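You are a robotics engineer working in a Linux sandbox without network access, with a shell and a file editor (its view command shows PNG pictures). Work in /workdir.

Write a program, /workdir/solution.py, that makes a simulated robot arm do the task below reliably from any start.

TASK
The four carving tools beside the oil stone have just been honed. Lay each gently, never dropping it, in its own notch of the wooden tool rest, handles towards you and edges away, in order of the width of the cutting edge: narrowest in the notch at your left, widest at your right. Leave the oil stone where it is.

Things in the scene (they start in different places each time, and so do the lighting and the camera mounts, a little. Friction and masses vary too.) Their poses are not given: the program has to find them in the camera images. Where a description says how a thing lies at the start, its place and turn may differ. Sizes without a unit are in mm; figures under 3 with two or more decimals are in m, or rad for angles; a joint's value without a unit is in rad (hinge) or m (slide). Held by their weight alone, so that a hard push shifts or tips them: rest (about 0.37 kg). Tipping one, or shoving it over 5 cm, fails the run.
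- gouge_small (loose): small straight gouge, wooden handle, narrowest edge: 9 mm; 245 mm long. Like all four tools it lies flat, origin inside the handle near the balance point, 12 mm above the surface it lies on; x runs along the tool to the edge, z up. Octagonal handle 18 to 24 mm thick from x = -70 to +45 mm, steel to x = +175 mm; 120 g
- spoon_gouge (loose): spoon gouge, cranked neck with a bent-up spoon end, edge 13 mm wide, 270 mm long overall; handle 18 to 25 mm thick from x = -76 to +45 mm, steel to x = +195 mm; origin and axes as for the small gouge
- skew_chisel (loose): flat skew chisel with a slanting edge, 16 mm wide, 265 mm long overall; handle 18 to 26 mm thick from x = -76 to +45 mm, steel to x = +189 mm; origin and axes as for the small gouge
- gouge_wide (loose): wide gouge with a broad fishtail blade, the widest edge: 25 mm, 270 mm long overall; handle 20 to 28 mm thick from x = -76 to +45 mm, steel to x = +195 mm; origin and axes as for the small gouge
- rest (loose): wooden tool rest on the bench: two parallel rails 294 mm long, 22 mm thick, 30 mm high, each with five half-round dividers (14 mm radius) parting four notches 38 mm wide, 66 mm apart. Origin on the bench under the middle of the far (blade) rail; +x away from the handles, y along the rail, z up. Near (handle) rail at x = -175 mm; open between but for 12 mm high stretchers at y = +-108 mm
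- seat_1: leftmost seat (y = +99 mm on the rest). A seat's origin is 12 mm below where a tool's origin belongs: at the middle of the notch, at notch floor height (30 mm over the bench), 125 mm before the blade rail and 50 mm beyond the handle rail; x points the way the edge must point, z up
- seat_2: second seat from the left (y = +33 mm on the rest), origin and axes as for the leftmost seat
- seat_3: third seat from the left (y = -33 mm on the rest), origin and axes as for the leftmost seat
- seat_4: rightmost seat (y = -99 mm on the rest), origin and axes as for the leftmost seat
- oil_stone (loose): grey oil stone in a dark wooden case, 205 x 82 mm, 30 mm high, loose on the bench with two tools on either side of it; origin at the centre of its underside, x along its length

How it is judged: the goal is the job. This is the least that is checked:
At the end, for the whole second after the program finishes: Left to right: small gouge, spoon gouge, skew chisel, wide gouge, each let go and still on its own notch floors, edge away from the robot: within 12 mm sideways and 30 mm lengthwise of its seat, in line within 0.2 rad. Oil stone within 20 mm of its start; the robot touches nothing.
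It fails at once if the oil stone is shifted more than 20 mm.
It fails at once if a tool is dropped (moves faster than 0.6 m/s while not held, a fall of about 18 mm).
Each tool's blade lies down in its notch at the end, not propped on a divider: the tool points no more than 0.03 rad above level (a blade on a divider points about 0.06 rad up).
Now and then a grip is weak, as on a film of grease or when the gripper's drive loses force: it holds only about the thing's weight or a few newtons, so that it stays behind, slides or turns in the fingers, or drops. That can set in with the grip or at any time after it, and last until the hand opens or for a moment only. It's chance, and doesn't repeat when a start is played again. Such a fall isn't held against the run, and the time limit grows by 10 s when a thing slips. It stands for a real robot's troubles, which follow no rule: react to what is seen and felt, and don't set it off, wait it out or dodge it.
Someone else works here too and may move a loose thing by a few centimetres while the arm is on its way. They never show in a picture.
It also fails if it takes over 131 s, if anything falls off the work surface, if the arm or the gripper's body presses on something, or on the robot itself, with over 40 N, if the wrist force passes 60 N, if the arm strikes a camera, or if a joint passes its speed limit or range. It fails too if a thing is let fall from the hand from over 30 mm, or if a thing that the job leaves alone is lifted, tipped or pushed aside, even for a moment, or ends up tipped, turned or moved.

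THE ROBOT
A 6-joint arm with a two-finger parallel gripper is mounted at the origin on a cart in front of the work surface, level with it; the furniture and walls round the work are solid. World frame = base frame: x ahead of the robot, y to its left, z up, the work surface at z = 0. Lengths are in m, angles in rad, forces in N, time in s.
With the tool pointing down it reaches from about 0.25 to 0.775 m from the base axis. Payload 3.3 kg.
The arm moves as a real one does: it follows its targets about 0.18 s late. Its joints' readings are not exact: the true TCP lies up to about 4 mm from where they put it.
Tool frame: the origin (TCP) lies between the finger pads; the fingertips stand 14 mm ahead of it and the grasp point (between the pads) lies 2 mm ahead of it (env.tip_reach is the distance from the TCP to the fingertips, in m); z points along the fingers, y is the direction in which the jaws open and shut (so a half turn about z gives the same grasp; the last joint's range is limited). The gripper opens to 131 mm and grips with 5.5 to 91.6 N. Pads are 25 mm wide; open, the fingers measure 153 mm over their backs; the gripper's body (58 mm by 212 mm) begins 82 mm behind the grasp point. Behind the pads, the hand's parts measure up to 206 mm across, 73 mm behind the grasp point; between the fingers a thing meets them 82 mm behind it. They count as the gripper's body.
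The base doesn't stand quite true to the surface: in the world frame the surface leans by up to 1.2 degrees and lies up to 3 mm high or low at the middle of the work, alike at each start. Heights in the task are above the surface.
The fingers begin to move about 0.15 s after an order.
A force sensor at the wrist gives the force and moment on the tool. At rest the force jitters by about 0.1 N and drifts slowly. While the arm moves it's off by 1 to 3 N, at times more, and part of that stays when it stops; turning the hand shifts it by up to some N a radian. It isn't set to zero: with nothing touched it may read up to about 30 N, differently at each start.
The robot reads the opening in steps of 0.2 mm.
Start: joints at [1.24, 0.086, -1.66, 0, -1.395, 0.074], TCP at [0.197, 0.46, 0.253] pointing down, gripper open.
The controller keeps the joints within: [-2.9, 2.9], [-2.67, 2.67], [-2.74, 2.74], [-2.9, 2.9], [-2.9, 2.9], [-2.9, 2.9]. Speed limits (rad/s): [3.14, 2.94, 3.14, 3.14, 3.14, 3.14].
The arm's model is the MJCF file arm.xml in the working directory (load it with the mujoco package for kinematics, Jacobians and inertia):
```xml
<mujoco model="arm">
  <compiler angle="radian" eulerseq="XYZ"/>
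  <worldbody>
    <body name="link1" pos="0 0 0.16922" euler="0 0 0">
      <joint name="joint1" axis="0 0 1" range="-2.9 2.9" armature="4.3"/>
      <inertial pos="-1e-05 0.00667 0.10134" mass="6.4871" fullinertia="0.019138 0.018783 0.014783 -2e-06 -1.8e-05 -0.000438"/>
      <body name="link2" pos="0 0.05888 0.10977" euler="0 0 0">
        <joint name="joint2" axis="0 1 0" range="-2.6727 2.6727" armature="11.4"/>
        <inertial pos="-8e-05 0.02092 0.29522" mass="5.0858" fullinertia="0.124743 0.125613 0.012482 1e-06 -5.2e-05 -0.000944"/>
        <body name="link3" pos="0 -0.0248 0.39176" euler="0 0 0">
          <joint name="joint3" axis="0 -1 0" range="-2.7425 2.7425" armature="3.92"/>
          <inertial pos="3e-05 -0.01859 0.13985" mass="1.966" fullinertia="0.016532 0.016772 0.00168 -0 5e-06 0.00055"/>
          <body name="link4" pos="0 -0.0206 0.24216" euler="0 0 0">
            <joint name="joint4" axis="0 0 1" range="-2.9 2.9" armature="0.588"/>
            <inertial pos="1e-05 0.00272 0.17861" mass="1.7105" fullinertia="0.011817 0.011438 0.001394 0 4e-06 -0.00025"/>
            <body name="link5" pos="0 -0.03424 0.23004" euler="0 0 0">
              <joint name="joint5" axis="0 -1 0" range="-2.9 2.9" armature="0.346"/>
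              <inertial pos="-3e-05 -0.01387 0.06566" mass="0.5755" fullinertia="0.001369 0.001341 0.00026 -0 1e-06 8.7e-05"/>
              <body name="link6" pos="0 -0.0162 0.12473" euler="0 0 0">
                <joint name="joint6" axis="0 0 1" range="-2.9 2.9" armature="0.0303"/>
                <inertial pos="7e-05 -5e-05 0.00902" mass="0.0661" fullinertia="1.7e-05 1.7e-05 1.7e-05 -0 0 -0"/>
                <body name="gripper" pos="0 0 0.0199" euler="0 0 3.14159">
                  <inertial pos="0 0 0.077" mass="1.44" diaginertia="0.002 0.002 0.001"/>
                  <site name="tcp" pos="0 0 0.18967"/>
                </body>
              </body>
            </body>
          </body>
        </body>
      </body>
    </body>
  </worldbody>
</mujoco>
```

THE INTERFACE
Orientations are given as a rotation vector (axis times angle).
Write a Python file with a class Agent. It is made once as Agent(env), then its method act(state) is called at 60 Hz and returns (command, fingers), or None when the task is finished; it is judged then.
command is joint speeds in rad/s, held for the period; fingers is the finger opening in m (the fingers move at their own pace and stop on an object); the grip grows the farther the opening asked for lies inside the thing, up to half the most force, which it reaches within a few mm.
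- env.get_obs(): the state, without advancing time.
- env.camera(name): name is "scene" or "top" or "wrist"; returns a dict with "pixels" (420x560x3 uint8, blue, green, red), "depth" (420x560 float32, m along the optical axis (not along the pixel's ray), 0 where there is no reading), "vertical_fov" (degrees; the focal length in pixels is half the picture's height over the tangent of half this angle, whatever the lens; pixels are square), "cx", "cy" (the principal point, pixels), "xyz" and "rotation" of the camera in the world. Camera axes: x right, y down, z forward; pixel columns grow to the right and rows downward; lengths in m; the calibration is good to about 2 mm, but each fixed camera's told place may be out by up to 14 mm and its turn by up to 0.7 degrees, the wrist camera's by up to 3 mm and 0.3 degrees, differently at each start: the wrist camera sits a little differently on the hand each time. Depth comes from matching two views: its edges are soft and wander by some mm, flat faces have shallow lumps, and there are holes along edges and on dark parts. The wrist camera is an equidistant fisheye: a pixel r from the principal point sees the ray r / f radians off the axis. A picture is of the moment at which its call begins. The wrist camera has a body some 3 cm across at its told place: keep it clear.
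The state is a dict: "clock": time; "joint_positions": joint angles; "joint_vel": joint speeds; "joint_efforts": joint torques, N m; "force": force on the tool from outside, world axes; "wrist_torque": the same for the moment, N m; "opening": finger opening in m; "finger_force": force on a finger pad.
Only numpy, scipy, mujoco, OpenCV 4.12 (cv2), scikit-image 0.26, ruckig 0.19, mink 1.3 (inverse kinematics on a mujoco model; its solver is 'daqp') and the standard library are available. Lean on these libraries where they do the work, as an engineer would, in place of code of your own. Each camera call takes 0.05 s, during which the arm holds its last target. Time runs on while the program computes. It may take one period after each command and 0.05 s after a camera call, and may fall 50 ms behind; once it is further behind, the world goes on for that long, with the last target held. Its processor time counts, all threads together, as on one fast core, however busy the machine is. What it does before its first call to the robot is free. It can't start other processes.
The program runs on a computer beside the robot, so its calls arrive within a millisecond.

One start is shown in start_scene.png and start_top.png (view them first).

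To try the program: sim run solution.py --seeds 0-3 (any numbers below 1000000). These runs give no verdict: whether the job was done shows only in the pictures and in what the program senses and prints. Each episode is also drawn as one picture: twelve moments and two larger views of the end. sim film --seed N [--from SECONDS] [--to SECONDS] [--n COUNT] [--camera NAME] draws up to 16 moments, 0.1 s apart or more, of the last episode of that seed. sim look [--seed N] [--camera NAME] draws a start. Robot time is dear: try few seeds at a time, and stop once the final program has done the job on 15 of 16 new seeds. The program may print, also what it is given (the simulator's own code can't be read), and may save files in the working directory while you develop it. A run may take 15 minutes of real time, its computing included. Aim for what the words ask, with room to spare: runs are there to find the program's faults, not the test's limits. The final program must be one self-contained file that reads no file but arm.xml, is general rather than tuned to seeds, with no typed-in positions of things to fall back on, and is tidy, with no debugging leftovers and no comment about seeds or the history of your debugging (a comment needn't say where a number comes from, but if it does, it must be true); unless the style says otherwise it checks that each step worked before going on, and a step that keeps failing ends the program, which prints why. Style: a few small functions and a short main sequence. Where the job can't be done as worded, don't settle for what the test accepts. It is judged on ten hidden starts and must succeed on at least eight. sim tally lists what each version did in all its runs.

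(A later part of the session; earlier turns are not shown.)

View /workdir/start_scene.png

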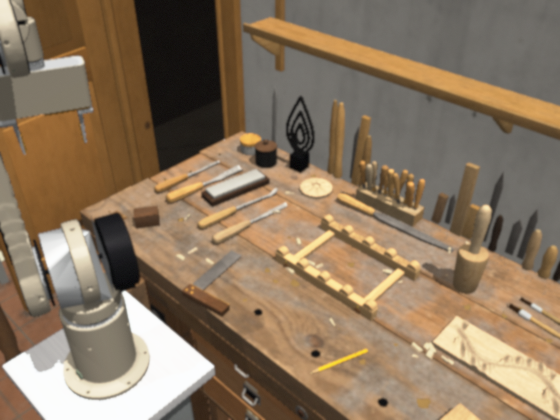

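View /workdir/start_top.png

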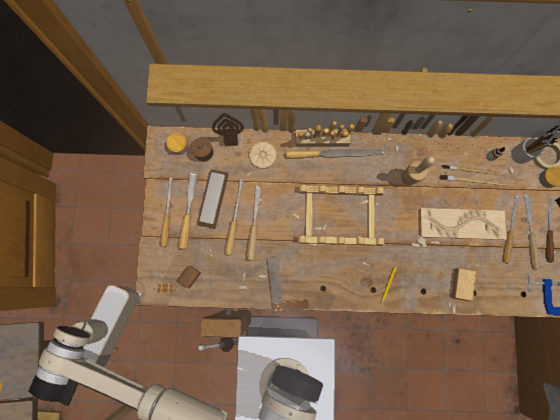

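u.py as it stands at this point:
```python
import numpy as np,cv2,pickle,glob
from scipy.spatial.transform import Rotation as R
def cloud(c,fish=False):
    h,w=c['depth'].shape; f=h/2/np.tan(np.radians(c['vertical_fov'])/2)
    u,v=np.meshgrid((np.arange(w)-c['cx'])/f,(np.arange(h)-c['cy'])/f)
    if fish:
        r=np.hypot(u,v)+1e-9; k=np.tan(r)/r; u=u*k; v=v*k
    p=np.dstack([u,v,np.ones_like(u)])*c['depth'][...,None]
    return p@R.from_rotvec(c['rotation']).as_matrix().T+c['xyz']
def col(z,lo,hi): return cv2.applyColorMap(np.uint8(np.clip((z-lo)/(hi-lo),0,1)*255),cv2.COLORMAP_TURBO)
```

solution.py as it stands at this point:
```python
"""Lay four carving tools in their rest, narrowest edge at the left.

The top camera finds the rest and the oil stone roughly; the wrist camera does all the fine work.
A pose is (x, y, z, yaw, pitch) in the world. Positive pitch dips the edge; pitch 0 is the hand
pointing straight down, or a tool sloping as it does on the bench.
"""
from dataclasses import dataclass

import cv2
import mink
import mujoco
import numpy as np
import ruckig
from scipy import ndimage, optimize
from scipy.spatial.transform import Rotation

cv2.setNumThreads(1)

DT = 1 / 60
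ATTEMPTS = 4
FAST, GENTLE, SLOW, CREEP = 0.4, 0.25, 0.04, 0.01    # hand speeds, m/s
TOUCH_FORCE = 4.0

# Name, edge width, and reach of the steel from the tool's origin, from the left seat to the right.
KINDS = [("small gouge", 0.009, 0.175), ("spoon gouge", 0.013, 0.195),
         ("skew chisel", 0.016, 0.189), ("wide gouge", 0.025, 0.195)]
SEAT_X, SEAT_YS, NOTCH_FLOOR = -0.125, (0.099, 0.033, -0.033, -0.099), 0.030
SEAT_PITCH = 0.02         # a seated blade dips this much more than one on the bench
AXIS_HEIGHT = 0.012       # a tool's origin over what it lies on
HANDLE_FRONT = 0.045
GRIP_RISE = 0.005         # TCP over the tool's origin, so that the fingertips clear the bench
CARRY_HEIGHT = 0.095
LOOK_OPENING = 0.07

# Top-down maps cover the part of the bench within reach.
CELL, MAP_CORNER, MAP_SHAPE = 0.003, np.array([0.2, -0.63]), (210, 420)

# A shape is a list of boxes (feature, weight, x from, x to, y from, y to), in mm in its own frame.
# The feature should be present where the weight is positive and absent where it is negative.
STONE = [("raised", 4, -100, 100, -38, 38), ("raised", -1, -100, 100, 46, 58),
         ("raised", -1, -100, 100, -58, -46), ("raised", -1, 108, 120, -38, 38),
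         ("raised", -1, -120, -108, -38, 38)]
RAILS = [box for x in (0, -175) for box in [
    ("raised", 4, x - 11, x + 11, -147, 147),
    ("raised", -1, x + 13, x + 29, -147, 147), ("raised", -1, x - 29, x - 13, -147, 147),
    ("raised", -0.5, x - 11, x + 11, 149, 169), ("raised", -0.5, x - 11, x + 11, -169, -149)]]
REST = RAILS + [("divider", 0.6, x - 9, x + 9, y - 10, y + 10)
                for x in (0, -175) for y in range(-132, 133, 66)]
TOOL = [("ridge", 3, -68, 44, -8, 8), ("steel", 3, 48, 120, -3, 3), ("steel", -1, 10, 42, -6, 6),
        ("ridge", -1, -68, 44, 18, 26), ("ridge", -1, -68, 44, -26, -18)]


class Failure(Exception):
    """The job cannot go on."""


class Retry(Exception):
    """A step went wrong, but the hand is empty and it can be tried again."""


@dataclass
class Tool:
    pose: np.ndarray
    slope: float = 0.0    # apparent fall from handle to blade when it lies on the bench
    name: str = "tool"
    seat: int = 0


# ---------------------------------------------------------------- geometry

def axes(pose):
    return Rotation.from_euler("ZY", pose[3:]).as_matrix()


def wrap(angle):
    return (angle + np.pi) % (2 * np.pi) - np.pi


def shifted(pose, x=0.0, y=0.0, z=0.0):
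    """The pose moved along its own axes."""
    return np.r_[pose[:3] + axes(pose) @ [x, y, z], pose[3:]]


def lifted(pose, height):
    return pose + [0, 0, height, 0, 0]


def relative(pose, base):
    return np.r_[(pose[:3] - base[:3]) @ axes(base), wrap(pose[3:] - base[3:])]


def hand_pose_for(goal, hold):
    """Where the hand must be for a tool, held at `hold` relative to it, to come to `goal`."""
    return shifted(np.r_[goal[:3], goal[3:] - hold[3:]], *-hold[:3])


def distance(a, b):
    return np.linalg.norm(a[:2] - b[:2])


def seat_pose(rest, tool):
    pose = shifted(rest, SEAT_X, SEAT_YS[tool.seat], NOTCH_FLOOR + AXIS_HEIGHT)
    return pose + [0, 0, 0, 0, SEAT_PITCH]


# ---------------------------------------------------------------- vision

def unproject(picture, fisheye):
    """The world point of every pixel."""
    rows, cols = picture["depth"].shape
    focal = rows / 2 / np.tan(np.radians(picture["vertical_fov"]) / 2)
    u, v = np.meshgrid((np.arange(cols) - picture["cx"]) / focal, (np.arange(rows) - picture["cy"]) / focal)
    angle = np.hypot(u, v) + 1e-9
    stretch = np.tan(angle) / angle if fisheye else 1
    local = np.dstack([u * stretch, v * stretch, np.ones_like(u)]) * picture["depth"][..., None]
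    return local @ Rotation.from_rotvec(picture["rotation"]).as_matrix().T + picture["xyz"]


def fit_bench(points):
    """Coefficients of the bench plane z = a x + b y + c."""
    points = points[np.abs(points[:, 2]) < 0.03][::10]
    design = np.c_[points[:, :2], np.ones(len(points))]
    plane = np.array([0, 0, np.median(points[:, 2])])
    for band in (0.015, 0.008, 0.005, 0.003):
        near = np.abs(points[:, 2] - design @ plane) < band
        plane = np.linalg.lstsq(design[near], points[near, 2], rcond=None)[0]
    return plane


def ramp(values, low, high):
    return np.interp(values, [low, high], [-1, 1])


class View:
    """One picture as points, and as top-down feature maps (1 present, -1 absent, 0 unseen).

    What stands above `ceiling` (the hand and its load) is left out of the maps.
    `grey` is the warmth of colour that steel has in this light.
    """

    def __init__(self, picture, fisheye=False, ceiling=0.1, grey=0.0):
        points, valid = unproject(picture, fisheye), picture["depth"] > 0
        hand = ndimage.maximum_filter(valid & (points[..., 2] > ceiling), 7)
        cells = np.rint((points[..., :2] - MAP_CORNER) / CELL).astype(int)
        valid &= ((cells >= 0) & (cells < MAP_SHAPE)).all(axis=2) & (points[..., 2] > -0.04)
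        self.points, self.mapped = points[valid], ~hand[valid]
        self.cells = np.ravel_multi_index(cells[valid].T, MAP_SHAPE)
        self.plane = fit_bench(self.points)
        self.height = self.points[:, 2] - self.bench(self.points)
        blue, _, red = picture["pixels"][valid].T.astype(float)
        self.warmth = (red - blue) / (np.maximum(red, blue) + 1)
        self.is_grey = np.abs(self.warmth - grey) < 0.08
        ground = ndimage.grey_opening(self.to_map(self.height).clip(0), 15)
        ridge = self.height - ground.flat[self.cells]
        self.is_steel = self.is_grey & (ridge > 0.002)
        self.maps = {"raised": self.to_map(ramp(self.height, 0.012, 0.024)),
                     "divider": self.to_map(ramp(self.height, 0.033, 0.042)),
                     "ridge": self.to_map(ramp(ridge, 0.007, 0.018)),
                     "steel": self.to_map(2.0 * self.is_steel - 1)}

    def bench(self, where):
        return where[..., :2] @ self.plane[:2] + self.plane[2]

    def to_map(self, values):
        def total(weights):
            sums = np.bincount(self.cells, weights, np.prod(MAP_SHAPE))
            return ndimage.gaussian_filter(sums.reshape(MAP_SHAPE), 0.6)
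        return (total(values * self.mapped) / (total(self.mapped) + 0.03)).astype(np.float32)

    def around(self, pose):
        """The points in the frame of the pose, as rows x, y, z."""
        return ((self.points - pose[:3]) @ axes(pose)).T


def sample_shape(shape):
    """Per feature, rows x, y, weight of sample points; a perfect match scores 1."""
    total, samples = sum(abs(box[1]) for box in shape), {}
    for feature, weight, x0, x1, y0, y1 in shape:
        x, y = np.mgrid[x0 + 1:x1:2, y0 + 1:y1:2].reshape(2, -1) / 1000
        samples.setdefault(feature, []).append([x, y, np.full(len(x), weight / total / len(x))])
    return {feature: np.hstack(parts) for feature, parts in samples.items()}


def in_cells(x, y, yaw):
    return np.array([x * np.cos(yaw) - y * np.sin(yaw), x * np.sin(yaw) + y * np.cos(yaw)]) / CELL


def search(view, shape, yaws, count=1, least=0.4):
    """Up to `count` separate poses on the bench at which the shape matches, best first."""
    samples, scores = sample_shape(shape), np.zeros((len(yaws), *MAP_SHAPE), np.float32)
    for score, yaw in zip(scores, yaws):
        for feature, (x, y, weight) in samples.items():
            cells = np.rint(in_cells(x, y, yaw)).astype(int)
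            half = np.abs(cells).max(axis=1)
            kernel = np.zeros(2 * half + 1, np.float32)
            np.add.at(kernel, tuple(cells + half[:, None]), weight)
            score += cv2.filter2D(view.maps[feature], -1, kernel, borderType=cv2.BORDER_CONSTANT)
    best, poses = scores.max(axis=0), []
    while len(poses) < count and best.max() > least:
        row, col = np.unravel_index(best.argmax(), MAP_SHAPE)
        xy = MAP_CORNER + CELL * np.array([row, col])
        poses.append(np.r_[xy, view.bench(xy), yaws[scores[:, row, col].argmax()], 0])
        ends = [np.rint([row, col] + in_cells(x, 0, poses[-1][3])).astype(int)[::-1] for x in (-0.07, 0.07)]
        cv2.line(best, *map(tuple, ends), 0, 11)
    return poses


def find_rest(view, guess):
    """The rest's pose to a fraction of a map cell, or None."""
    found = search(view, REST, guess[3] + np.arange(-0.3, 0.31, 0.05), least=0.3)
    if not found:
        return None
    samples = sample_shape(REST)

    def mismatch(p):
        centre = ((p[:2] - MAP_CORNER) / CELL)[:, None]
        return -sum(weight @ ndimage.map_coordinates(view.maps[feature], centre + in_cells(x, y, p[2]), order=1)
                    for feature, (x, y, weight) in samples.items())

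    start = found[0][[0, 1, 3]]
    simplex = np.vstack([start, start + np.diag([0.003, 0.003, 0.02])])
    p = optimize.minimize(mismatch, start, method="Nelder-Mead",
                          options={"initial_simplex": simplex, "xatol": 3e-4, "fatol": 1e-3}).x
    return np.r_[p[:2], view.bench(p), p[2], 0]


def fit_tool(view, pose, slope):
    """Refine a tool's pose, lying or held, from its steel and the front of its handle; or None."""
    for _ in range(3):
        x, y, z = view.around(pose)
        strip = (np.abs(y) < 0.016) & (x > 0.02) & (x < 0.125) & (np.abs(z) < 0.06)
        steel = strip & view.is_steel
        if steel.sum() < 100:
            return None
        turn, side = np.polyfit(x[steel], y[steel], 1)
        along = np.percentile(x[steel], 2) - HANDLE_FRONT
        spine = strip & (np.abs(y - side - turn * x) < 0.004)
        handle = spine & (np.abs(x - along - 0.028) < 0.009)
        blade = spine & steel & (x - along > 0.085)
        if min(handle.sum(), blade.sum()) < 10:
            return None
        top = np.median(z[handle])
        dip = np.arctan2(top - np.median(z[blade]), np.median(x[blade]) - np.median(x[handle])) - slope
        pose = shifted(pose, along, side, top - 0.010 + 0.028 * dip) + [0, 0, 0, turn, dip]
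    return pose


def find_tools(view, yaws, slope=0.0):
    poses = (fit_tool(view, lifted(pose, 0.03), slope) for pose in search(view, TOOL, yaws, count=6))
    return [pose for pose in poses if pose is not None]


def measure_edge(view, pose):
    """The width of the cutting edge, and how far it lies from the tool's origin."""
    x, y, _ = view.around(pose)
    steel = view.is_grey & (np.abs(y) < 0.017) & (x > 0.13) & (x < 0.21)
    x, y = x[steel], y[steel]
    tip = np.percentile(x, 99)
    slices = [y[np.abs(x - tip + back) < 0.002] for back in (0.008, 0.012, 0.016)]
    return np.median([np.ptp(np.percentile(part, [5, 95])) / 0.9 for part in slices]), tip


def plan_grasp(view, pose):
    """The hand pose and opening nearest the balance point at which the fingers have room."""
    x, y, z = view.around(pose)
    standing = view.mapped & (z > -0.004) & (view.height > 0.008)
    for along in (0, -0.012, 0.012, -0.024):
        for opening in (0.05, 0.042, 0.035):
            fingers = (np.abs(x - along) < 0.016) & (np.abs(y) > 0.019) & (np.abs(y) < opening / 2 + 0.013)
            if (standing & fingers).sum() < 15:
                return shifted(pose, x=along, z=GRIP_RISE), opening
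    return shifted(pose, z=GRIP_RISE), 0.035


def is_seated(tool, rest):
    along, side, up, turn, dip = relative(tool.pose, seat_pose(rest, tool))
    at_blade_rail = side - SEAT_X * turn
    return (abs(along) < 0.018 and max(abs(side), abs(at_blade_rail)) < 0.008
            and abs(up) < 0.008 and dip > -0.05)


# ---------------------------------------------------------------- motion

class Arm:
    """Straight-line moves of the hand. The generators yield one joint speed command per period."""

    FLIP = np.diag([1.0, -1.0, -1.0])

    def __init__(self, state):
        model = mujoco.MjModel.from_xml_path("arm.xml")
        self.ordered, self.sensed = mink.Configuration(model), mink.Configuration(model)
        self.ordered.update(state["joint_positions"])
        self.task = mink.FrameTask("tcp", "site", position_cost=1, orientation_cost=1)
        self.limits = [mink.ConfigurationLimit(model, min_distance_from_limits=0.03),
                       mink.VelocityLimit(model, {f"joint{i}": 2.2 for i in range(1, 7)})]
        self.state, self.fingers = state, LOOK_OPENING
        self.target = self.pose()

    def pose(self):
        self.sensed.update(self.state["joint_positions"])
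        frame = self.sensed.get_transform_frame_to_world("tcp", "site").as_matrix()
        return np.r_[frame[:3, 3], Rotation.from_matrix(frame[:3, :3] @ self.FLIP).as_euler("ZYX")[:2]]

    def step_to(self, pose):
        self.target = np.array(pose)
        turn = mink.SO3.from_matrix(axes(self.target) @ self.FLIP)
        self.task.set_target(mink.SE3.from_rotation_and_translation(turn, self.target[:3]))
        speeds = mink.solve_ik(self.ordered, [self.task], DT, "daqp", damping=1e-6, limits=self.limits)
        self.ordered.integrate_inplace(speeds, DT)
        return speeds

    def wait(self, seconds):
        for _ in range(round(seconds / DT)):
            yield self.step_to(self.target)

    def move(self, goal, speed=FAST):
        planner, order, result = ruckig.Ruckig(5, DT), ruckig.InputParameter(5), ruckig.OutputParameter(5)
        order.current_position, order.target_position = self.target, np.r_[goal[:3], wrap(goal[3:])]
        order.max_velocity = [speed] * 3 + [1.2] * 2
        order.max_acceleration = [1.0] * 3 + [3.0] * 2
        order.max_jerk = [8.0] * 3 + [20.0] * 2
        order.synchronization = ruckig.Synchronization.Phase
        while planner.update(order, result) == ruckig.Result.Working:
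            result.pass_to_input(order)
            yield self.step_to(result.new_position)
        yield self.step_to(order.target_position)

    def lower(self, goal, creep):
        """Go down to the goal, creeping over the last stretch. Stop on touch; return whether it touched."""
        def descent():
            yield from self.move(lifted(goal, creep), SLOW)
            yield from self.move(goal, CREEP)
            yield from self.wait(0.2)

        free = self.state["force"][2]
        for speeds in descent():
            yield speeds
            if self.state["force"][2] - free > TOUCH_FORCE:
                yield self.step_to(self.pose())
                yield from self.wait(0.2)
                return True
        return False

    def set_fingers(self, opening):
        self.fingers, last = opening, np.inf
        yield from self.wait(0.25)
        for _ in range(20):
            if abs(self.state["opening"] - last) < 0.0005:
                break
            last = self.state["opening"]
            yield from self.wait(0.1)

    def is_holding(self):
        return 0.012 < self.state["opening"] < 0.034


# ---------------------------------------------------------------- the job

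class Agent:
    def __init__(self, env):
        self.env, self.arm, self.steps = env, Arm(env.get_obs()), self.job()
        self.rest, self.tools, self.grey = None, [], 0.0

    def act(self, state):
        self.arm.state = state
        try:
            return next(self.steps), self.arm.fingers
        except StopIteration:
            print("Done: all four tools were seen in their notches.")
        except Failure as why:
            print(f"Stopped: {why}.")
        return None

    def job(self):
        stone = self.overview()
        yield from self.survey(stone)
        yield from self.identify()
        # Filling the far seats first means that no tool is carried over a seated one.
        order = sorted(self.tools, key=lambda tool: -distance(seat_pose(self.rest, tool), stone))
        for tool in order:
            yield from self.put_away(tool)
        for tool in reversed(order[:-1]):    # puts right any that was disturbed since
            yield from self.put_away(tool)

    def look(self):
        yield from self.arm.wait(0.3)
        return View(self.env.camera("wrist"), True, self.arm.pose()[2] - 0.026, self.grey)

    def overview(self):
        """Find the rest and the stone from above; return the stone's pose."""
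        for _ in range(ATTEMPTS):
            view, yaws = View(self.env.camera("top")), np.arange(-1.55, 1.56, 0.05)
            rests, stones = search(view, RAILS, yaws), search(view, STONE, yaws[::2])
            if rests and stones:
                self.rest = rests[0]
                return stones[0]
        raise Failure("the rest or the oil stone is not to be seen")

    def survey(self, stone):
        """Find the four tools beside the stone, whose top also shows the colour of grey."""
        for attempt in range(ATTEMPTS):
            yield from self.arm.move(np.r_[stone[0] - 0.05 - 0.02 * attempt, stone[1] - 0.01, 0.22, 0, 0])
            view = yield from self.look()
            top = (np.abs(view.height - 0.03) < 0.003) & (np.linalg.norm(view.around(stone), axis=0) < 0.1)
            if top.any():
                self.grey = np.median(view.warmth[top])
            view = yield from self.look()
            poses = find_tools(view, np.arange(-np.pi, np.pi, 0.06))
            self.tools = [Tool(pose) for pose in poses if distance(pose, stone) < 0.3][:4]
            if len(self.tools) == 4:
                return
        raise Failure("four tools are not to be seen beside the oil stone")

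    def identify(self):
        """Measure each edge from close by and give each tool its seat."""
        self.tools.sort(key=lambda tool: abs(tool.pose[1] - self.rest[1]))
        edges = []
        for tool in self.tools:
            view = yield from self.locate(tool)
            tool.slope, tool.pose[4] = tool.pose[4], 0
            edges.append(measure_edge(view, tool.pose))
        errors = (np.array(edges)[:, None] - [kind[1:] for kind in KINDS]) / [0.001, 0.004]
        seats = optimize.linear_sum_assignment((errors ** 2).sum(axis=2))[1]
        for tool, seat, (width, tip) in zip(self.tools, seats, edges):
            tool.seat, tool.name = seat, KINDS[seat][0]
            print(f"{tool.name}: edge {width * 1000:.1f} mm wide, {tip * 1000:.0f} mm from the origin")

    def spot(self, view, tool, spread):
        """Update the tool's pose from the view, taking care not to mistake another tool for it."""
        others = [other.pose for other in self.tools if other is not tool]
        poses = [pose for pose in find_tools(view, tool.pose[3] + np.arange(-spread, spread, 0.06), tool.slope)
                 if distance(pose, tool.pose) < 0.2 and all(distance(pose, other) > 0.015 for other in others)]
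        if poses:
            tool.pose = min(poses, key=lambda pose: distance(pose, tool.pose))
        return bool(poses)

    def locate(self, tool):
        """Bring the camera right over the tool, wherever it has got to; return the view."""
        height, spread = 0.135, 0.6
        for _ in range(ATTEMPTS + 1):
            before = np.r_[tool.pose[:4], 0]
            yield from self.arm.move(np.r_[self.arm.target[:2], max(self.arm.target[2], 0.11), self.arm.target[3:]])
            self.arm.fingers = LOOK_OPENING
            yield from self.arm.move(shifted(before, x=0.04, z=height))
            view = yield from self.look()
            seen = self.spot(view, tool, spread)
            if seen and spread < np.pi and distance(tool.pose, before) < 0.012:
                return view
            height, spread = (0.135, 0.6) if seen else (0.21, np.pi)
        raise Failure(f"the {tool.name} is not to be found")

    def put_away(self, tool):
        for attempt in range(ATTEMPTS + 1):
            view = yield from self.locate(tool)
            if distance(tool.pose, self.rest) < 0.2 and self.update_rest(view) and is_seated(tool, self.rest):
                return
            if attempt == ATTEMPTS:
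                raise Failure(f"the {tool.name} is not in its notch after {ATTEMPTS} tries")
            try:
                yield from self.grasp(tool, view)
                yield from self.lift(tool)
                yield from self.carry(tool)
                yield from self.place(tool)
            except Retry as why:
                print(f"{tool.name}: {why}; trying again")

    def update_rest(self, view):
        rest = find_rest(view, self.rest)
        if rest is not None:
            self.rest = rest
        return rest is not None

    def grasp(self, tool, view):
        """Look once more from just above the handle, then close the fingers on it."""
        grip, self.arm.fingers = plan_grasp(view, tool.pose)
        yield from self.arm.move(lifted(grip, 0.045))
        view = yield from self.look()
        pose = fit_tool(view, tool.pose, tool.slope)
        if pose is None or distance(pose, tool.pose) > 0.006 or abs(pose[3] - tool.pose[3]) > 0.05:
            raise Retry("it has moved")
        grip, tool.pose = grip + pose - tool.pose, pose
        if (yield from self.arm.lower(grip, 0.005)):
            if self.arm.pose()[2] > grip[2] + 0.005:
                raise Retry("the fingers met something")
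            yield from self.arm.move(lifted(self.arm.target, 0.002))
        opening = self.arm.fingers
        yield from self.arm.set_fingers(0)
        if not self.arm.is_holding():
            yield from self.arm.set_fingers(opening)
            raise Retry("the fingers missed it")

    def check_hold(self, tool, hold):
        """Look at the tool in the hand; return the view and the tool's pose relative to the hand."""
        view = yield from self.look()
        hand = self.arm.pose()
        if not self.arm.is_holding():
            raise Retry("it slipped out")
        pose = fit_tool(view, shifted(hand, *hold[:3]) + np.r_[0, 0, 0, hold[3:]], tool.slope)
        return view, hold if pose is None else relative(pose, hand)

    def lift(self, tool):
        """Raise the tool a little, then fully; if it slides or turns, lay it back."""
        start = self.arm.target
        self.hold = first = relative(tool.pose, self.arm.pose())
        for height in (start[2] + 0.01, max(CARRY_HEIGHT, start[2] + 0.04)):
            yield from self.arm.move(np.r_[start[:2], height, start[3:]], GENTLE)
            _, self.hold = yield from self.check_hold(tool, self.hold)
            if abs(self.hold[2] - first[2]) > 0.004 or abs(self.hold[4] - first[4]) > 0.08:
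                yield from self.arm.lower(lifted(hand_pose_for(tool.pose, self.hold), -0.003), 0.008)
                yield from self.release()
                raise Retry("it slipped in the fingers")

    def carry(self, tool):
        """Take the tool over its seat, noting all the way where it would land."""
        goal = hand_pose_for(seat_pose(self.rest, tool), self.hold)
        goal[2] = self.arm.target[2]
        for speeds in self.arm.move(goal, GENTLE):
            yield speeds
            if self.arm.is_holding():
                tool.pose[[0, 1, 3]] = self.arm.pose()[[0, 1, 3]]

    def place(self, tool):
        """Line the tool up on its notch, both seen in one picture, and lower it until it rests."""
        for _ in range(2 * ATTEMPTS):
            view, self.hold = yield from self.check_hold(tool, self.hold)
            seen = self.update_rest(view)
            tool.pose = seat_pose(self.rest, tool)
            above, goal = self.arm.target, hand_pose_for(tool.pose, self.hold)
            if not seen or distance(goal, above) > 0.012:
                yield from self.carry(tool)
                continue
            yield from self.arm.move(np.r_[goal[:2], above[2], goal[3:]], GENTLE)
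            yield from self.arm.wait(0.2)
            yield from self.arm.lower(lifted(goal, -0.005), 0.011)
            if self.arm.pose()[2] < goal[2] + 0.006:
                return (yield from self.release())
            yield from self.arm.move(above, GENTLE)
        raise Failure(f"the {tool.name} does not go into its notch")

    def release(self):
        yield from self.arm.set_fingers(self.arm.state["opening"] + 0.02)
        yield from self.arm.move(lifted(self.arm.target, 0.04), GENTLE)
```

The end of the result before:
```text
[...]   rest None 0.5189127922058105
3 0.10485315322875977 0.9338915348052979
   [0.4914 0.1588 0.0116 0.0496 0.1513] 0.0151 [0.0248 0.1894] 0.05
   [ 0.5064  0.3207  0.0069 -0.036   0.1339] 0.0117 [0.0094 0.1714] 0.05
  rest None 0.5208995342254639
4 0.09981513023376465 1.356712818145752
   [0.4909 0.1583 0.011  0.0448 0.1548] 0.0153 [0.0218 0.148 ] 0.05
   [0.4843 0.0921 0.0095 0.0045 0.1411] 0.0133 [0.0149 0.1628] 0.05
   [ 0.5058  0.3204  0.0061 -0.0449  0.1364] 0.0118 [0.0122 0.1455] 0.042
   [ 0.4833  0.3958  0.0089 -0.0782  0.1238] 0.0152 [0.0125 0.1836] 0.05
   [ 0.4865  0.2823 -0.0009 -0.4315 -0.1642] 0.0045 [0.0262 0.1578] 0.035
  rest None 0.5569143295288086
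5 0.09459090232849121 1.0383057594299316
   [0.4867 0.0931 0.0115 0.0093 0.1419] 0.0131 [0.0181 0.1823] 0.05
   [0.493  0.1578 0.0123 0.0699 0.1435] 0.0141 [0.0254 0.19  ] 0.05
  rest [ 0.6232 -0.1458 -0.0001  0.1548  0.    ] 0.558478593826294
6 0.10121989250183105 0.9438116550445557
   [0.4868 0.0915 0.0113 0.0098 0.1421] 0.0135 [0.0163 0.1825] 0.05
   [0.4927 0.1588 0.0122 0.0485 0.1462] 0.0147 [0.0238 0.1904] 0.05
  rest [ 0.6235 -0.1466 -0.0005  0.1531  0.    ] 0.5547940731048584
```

```bash
cd /workdir; cat > ed.py <<'E'
import re
s=open('solution.py').read()
def rep(a,b):
    global s
    assert s.count(a)==1,(s.count(a),a); s=s.replace(a,b)
a=s.index('def search(');b=s.index('def find_rest')
s=s[:a]+'''def search(view, shape, centre, radius, yaws, count=1, least=0.4):
    """Up to `count` separate poses on the bench, near the centre, at which the shape matches; best first."""
    samples, span = sample_shape(shape), round(radius / CELL)
    middle = np.rint((centre[:2] - MAP_CORNER) / CELL).astype(int)
    scores = np.zeros((len(yaws), 2 * span + 1, 2 * span + 1), np.float32)
    for feature, (x, y, weight) in samples.items():
        for score, yaw in zip(scores, yaws):
            cells = np.rint(in_cells(x, y, yaw)).astype(int)
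            low = cells.min(axis=1)
            kernel = np.zeros(np.ptp(cells, axis=1) + 1, np.float32)
            np.add.at(kernel, tuple(cells - low[:, None]), weight)
            (row, col), (rows, cols) = span - middle - low, np.add(kernel.shape, 2 * span)
            patch = cv2.warpAffine(view.maps[feature], np.float32([[1, 0, col], [0, 1, row]]), (cols, rows),
                                   flags=cv2.INTER_NEAREST)
            score += cv2.matchTemplate(patch, kernel, cv2.TM_CCORR)
    best, poses = scores.max(axis=0), []
    while len(poses) < count and best.max() > least:
        cell = np.array(np.unravel_index(best.argmax(), best.shape))
        xy, yaw = MAP_CORNER + CELL * (middle - span + cell), yaws[scores[:, cell[0], cell[1]].argmax()]
        poses.append(np.r_[xy, view.bench(xy), yaw, 0])
        ends = [np.rint(cell + in_cells(x, 0, yaw)).astype(int)[::-1].tolist() for x in (-0.07, 0.07)]
        cv2.line(best, *ends, 0, 11)
    return poses


'''+s[b:]
rep("search(view, REST, guess[3]","search(view, REST, guess, 0.1, guess[3]")
rep('''def find_tools(view, yaws, slope=0.0):
    poses = (fit_tool(view, lifted(pose, 0.03), slope) for pose in search(view, TOOL, yaws, count=6))
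    return [pose for pose in poses if pose is not None]
''','''def find_tools(view, guess, radius, spread):
    """Rough poses of the tools near the guess."""
    return search(view, TOOL, guess, radius, guess[3] + np.arange(-spread, spread, 0.06), count=4, least=0.55)
''')
rep('''    slope: float = 0.0    # apparent fall from handle to blade when it lies on the bench
''','''    crown: float = 0.008  # top of the handle's front over the origin
    slope: float = 0.14   # fall from there to the blade when it lies on the bench
''')
rep("def fit_tool(view, pose, slope):","def fit_tool(view, pose, tool):")
rep("np.median(x[handle])) - slope","np.median(x[handle])) - tool.slope")
rep("top - 0.010 +","top - tool.crown +")
rep('''            rests, stones = search(view, RAILS, yaws), search(view, STONE, yaws[::2])
''','''            middle = MAP_CORNER + CELL * np.array(MAP_SHAPE) / 2
            rests, stones = search(view, RAILS, middle, 0.5, yaws), search(view, STONE, middle, 0.5, yaws)
''')
rep("np.arange(-1.55, 1.56, 0.05)","np.arange(-1.52, 1.53, 0.08)")
rep('''            poses = find_tools(view, np.arange(-np.pi, np.pi, 0.06))
            self.tools = [Tool(pose) for pose in poses if distance(pose, stone) < 0.3][:4]
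''','''            self.tools = [Tool(pose) for pose in find_tools(view, stone, 0.25, np.pi if attempt else 0.8)]
''')
rep('''            tool.slope, tool.pose[4] = tool.pose[4], 0
''','''            level = np.r_[tool.pose[:2], view.bench(tool.pose) + AXIS_HEIGHT, tool.pose[3], 0]
            tool.crown += tool.pose[2] - level[2] - 0.028 * tool.pose[4]
            tool.slope, tool.pose = tool.slope + tool.pose[4], level
''')
a=s.index('    def spot(');b=s.index('    def locate')
s=s[:a]+'''    def spot(self, view, tool, radius, spread):
        """Update the tool's pose from the view, taking care not to mistake another tool for it."""
        others = [other.pose for other in self.tools if other is not tool]
        for rough in sorted(find_tools(view, tool.pose, radius, spread), key=lambda p: distance(p, tool.pose)):
            if all(distance(rough, other) > 0.015 for other in others):
                pose = fit_tool(view, lifted(rough, 0.03), tool)
                if pose is not None:
                    tool.pose = pose
                    return True
        return False

'''+s[b:]
a=s.index('        height, spread = 0.135, 0.6');b=s.index('        raise Failure(f"the {tool.name} is not to be found')
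s=s[:a]+'''        seen = True
        for _ in range(ATTEMPTS + 1):
            height, radius, spread = (0.14, 0.06, 0.4) if seen else (0.22, 0.2, np.pi)
            before, was_close = np.r_[tool.pose[:4], 0], seen
            yield from self.arm.move(lifted(self.arm.target, max(0, CARRY_HEIGHT - self.arm.target[2])))
            self.arm.fingers = LOOK_OPENING
            yield from self.arm.move(shifted(before, x=0.04, z=height))
            view = yield from self.look()
            seen = self.spot(view, tool, radius, spread)
            if seen and was_close and distance(tool.pose, before) < 0.015:
                return view
'''+s[b:]
rep("fit_tool(view, tool.pose, tool.slope)","fit_tool(view, tool.pose, tool)")
rep("hold[3:]], tool.slope)","hold[3:]], tool)")
open('solution.py','w').write(s)
E
python ed.py
cat > tail.py <<'E'

import pickle,time,os
np.set_printoptions(precision=4,suppress=True,linewidth=170)
_A=Agent; LOG={'st':[],'pics':[],'ev':[]}
class Env:
    def __init__(s,e): s.e=e
    def get_obs(s): return s.e.get_obs()
    def camera(s,n):
        c=s.e.camera(n); LOG['pics'].append((n,c,AG.arm.state,AG.arm.pose(),AG.grey)); return c
def say(*a): print(f"{AG.arm.state['clock']:6.1f} p{len(LOG['pics'])-1}",*a)
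class Agent(_A):
    def __init__(s,env):
        global AG; AG=s; s.e=env; _A.__init__(s,Env(env)); s.id=f'{time.time():.2f}'
    def act(s,st):
        LOG['st'].append(np.r_[st['clock'],st['force'],st['wrist_torque'],st['opening'],st['finger_force'],s.arm.target,s.arm.fingers,st['joint_positions']])
        r=_A.act(s,st)
        if r is None:
            LOG['pics'].append(('top',s.e.camera('top'),st,None,0))
            pickle.dump(LOG,open(f'd/r{s.id}.pkl','wb')); say('log',s.id,'grey',s.grey)
        return r
    def check_hold(s,tool,hold):
        r=yield from _A.check_hold(s,tool,hold)
        if VERB: say(' hold',r[1],'same' if r[1] is hold else '',round(s.arm.state['opening'],4),round(s.arm.state['finger_force'],1))
        return r
    def release(s):
        say(' release: vs target',relative(s.arm.pose(),hand_pose_for(s.cur.pose,s.hold)),'hold',s.hold,'ff',round(s.arm.state['finger_force'],1))
        yield from _A.release(s)
    def locate(s,tool):
        s.cur=tool; b=tool.pose.copy()
        v=yield from _A.locate(s,tool)
        if VERB or distance(b,tool.pose)>.012: say('locate',tool.name,tool.pose,'moved %.4f'%distance(b,tool.pose))
        return v
    def update_rest(s,v):
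        b=s.rest;r=_A.update_rest(s,v)
        if VERB or not r or distance(b,s.rest)>.008: say(' rest',r,s.rest,'moved %.4f'%distance(b,s.rest))
        return r
_is=is_seated
def is_seated(t,r):
    k=_is(t,r); say(' seated',t.name,k,relative(t.pose,seat_pose(r,t))); return k
E
cat > go.sh <<'E'
(cat solution.py; echo "VERB=${V:-0}"; cat tail.py; cat $X /dev/null) > dev.py; sim run dev.py --seeds $1
E
V=1 bash go.sh 1
```

```text
seed 1: ran (26.97 s, 1.26 s of it while the program computed)
  peaks (forces smoothed over 0.04 s; joint_speed as a share of its limit): {'wrist_N': 10.22, 'joint_speed': 0.26}
  printed:
       3.8 p3 locate tool [0.4851 0.0924 0.0085 0.0103 0.0038] moved 0.0024
       4.8 p4 locate tool [0.4914 0.1593 0.0095 0.0436 0.0167] moved 0.0034
       6.1 p5 locate tool [ 0.5052  0.3231  0.0045 -0.0577  0.0001] moved 0.0045
       7.2 p6 locate tool [ 0.4824  0.3973  0.0071 -0.0844 -0.0098] moved 0.0079
    skew chisel: edge 15.0 mm wide, 182 mm from the origin
    wide gouge: edge 24.3 mm wide, 189 mm from the origin
    small gouge: edge 9.2 mm wide, 171 mm from the origin
    spoon gouge: edge 12.0 mm wide, 193 mm from the origin
       8.7 p7 locate wide gouge [ 0.491   0.1592  0.008   0.0464 -0.0056] moved 0.0005
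      13.1 p9  hold [-0.0007  0.0026 -0.0052 -0.0097  0.0043]  0.0238 45.7
      14.1 p10  hold [-0.0005  0.0022 -0.0054 -0.0071  0.0038]  0.0238 45.7
      16.5 p11  hold [-0.0003  0.0027 -0.0054 -0.0107  0.0037]  0.0238 45.7
      16.5 p11  rest True [ 0.6247 -0.146   0.0007  0.1552  0.    ] moved 0.0147
      17.4 p12  hold [-0.0003  0.0028 -0.0054 -0.014   0.003 ]  0.0238 45.7
      17.4 p12  rest True [ 0.6251 -0.1455  0.0008  0.1592  0.    ] moved 0.0006
      20.4 p12  release: vs target [ 0.0004 -0.0003 -0.0014  0.0002 -0.0006] hold [-0.0003  0.0028 -0.0054 -0.014   0.003 ] ff 45.7
    Stopped: the wide gouge is not to be found.
      25.5 p18 log 1799226412.47 grey 0.18877551020408162
seed 1 drawn, picture: /workdir/pics/film_3_1.png
1 run
```

```bash
cd /workdir; cat > v.py <<'E'
from u import *
import sys
L=pickle.load(open(glob.glob(f'd/r*{sys.argv[1]}*')[-1],'rb'))
o=[]
for k in map(int,sys.argv[2:]):
  n,c,*_=L['pics'][k];P=cloud(c,n=='wrist');a=col(P[...,2],-.01,.08);a[c['depth']==0]=0
  o.append(np.hstack([c['pixels'],a]))
cv2.imwrite('m.png',np.vstack(o))
E
python v.py 412.47 8 12 13 14
python -c "
from u import *
import solution as S
np.set_printoptions(precision=4,suppress=True,linewidth=170)
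L=pickle.load(open(glob.glob('d/r*412.47*')[0],'rb'));s=np.array(L['st'])
print(s[(s[:,0]>17.5)&(s[:,0]<21)][::6][:,[0,1,2,3,7,8,11]])
n,c,st,p,g=L['pics'][13];v=S.View(c,True,p[2]-.026,g);print(p)
cv2.imwrite('m2.png',cv2.resize(np.hstack([col(v.maps[k][::-1,::-1][20:170,180:340],-1,1) for k in('ridge','steel','raised')]),None,fx=3,fy=3))
"
```

View /workdir/m.png

View /workdir/m2.png

```text
[[ 17.6667  -2.2232 -17.8269  -9.0866   0.0238  45.7051   0.095 ]
 [ 17.7667  -2.3275 -17.9355  -9.1036   0.0238  45.705    0.095 ]
 [ 17.8667  -1.7425 -17.7112  -8.9389   0.0238  45.7049   0.095 ]
 [ 17.9667  -1.8084 -17.731   -8.8746   0.0238  45.7052   0.095 ]
 [ 18.0667  -1.9936 -17.653   -8.8433   0.0238  45.7049   0.095 ]
 [ 18.1667  -2.2514 -17.935   -9.0123   0.0238  45.7045   0.0942]
 [ 18.2667  -1.9089 -17.9064  -8.8029   0.0238  45.7052   0.0905]
 [ 18.3667  -2.2146 -18.0168  -8.8554   0.0238  45.7033   0.0865]
 [ 18.4667  -1.8366 -18.1725  -8.1147   0.0238  45.7058   0.0825]
 [ 18.5667  -2.9007 -18.4818  -8.3807   0.0238  45.7054   0.0785]
 [ 18.6667  -1.9453 -18.3649  -9.1079   0.0238  45.7047   0.0745]
 [ 18.7667  -2.3572 -17.5944  -8.6927   0.0238  45.7052   0.0705]
 [ 18.8667  -2.091  -18.1116  -8.0151   0.0238  45.7054   0.0665]
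 [ 18.9667  -2.2877 -17.8139  -9.1191   0.0238  45.7048   0.0625]
 [ 19.0667  -2.4814 -18.4268  -9.4889   0.0238  45.7043   0.0585]
 [ 19.1667  -2.6827 -18.9305  -8.9129   0.0238  45.7054   0.0549]
 [ 19.2667  -1.5284 -18.4457  -9.5227   0.0238  45.7048   0.0543]
 [ 19.3667  -2.0611 -18.4249  -9.3236   0.0238  45.7047   0.0535]
 [ 19.4667  -2.1929 -18.2007  -9.0025   0.0238  45.7054   0.0525]
 [ 19.5667  -2.017  -18.1576  -9.0401   0.0238  45.7044   0.0515]
 [ 19.6667  -2.6682 -18.192   -8.8498   0.0238  45.7043   0.0505]
 [ 19.7667  -1.944  -18.3506  -9.1063   0.0238  45.7044   0.0495]
 [ 19.8667  -2.0252 -18.1129  -9.1644   0.0238  45.7054   0.0485]
 [ 19.9667  -2.0014 -17.7665  -8.8998   0.0238  45.705    0.0475]
 [ 20.0667  -2.6981 -18.2152  -8.7052   0.0238  45.7056   0.0465]
 [ 20.1667  -2.2402 -17.8187  -8.6857   0.0238  45.7037   0.0455]
 [ 20.2667  -3.1937 -17.0019   1.1539   0.0238  45.6698   0.047 ]
 [ 20.3667  -3.6259 -17.338    2.2109   0.0238  45.6624   0.047 ]
 [ 20.4667  -3.7394 -17.2504   2.252    0.0238  45.6624   0.047 ]
 [ 20.5667  -3.716  -17.2754   2.153    0.0238  45.6624   0.047 ]
 [ 20.6667  -2.1475 -17.8829  -7.1741   0.0318   0.       0.047 ]
 [ 20.7667  -1.9372 -18.1527  -7.508    0.0423   0.       0.047 ]
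 [ 20.8667  -2.1065 -18.2885  -7.6832   0.0437   0.       0.047 ]
 [ 20.9667  -2.0066 -18.0017  -7.7336   0.0439   0.       0.047 ]]
[ 0.5564 -0.2569  0.183   0.1591 -0.0004]
```

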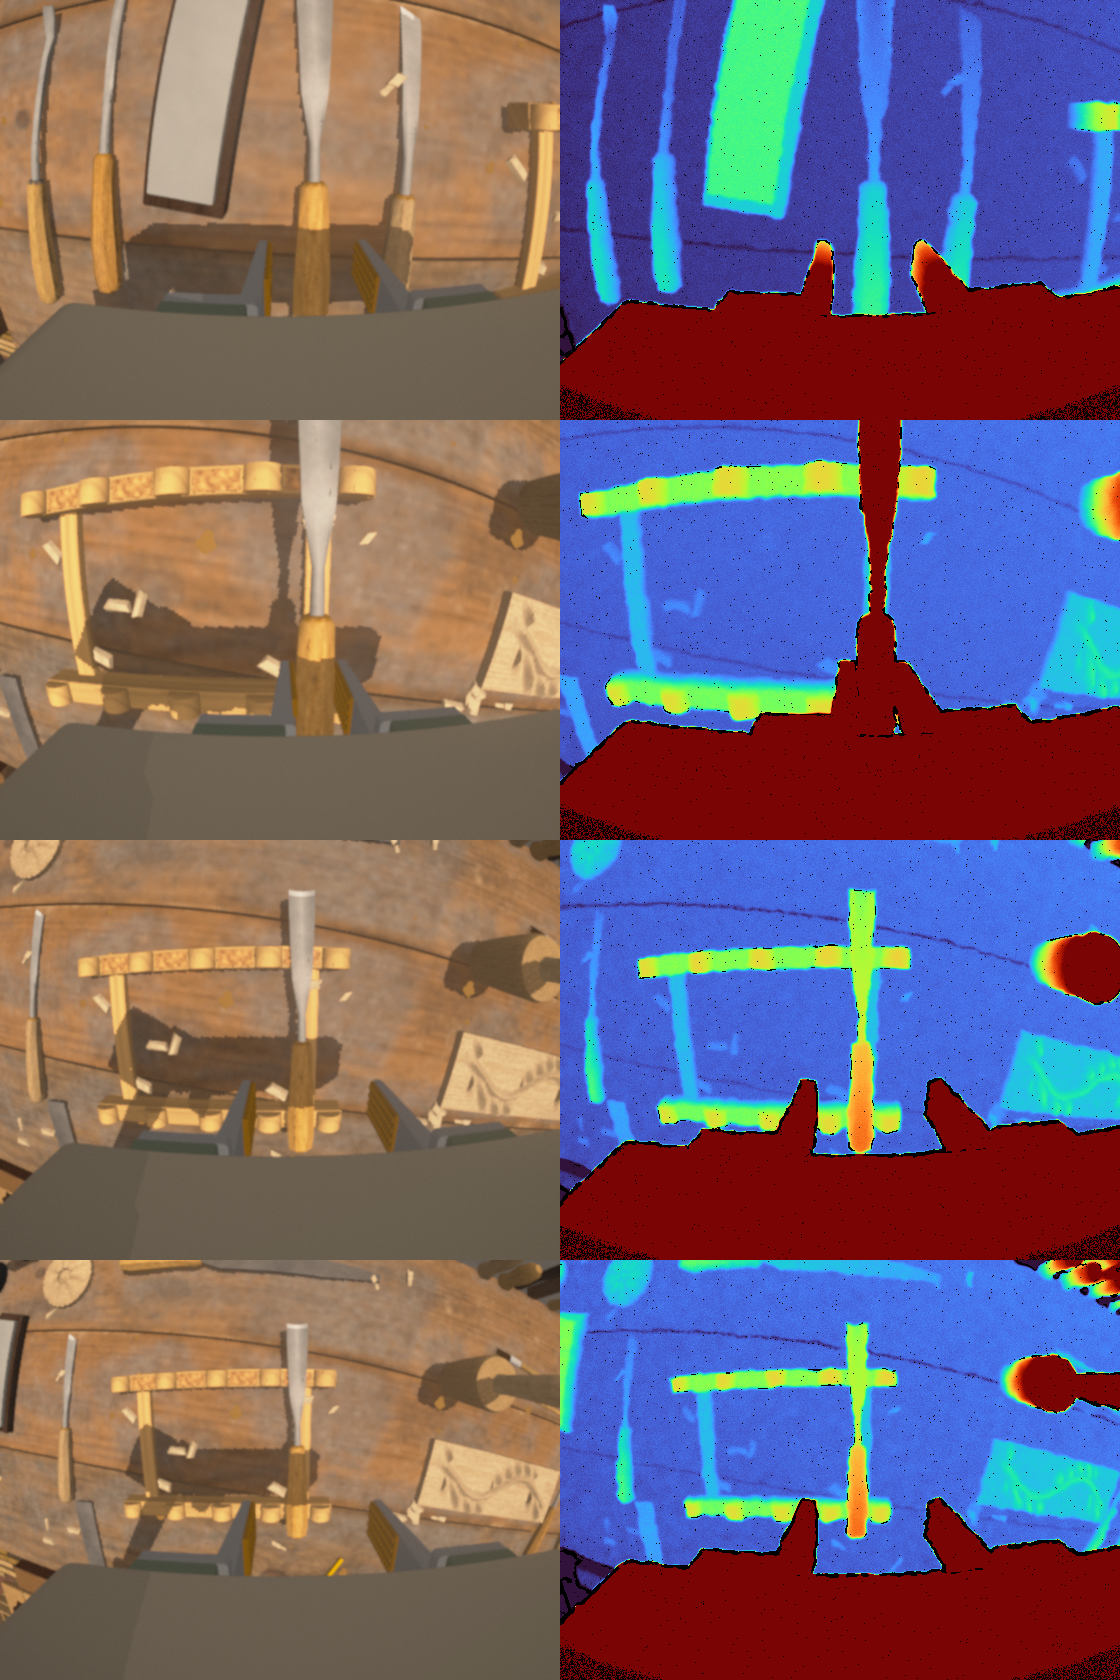

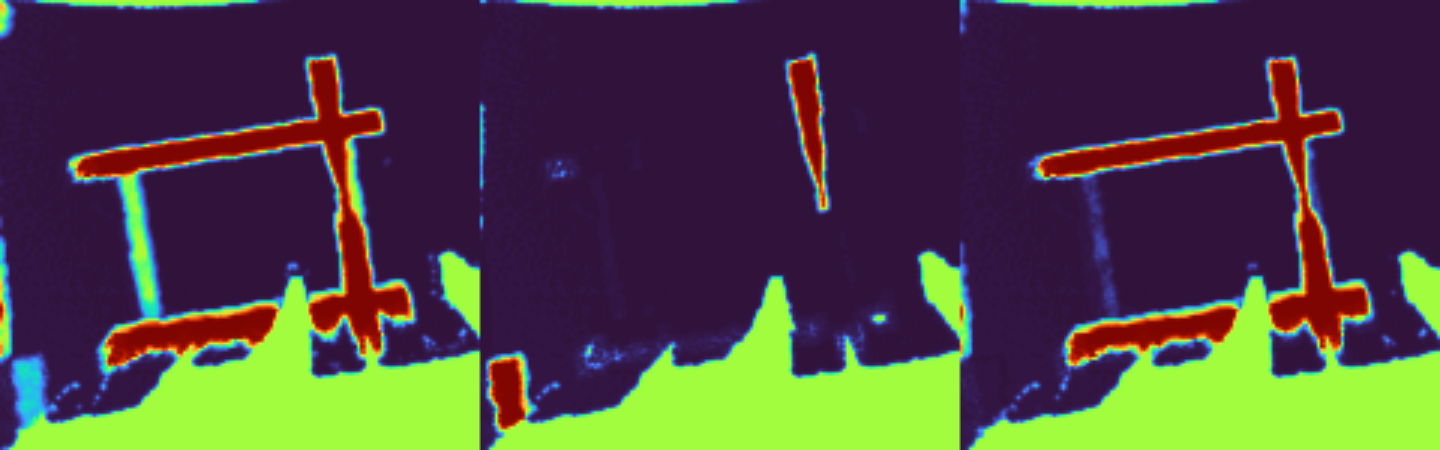

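```bash
cd /workdir; cat > c.py <<'E'
from u import *
import solution as S
np.set_printoptions(precision=4,suppress=True,linewidth=170)
L=pickle.load(open(glob.glob('d/r*412.47*')[0],'rb'))
for k in (13,14,15):
  n,c,st,p,g=L['pics'][k];v=S.View(c,True,p[2]-.026,g)
  G=np.array([.517,-.263,.04,.159,0])
  r=S.find_tools(v,G,.06,.4);print(p,r)
  for q in r:
    print(S.fit_tool(v,S.lifted(q,.03),S.Tool(q)))
    x,y,z=v.around(S.lifted(q,.03));m=(abs(y)<.016)&(x>.02)&(x<.125)&v.is_steel;print(m.sum(),np.percentile(x[m],[1,2,5]))
E
python c.py
```

```text
[ 0.5564 -0.2569  0.183   0.1591 -0.0004] [array([ 0.545, -0.261,  0.001,  0.179,  0.   ])]
None
14760 [0.0351 0.037  0.0374]
[ 0.5567 -0.2566  0.2622  0.1593  0.0006] [array([ 0.545, -0.261,  0.001,  0.179,  0.   ])]
None
14208 [0.037  0.0375 0.0379]
[ 0.557  -0.2568  0.2633  0.1593 -0.0008] [array([ 0.545, -0.261,  0.001,  0.179,  0.   ])]
None
14150 [0.0372 0.0377 0.038 ]
```

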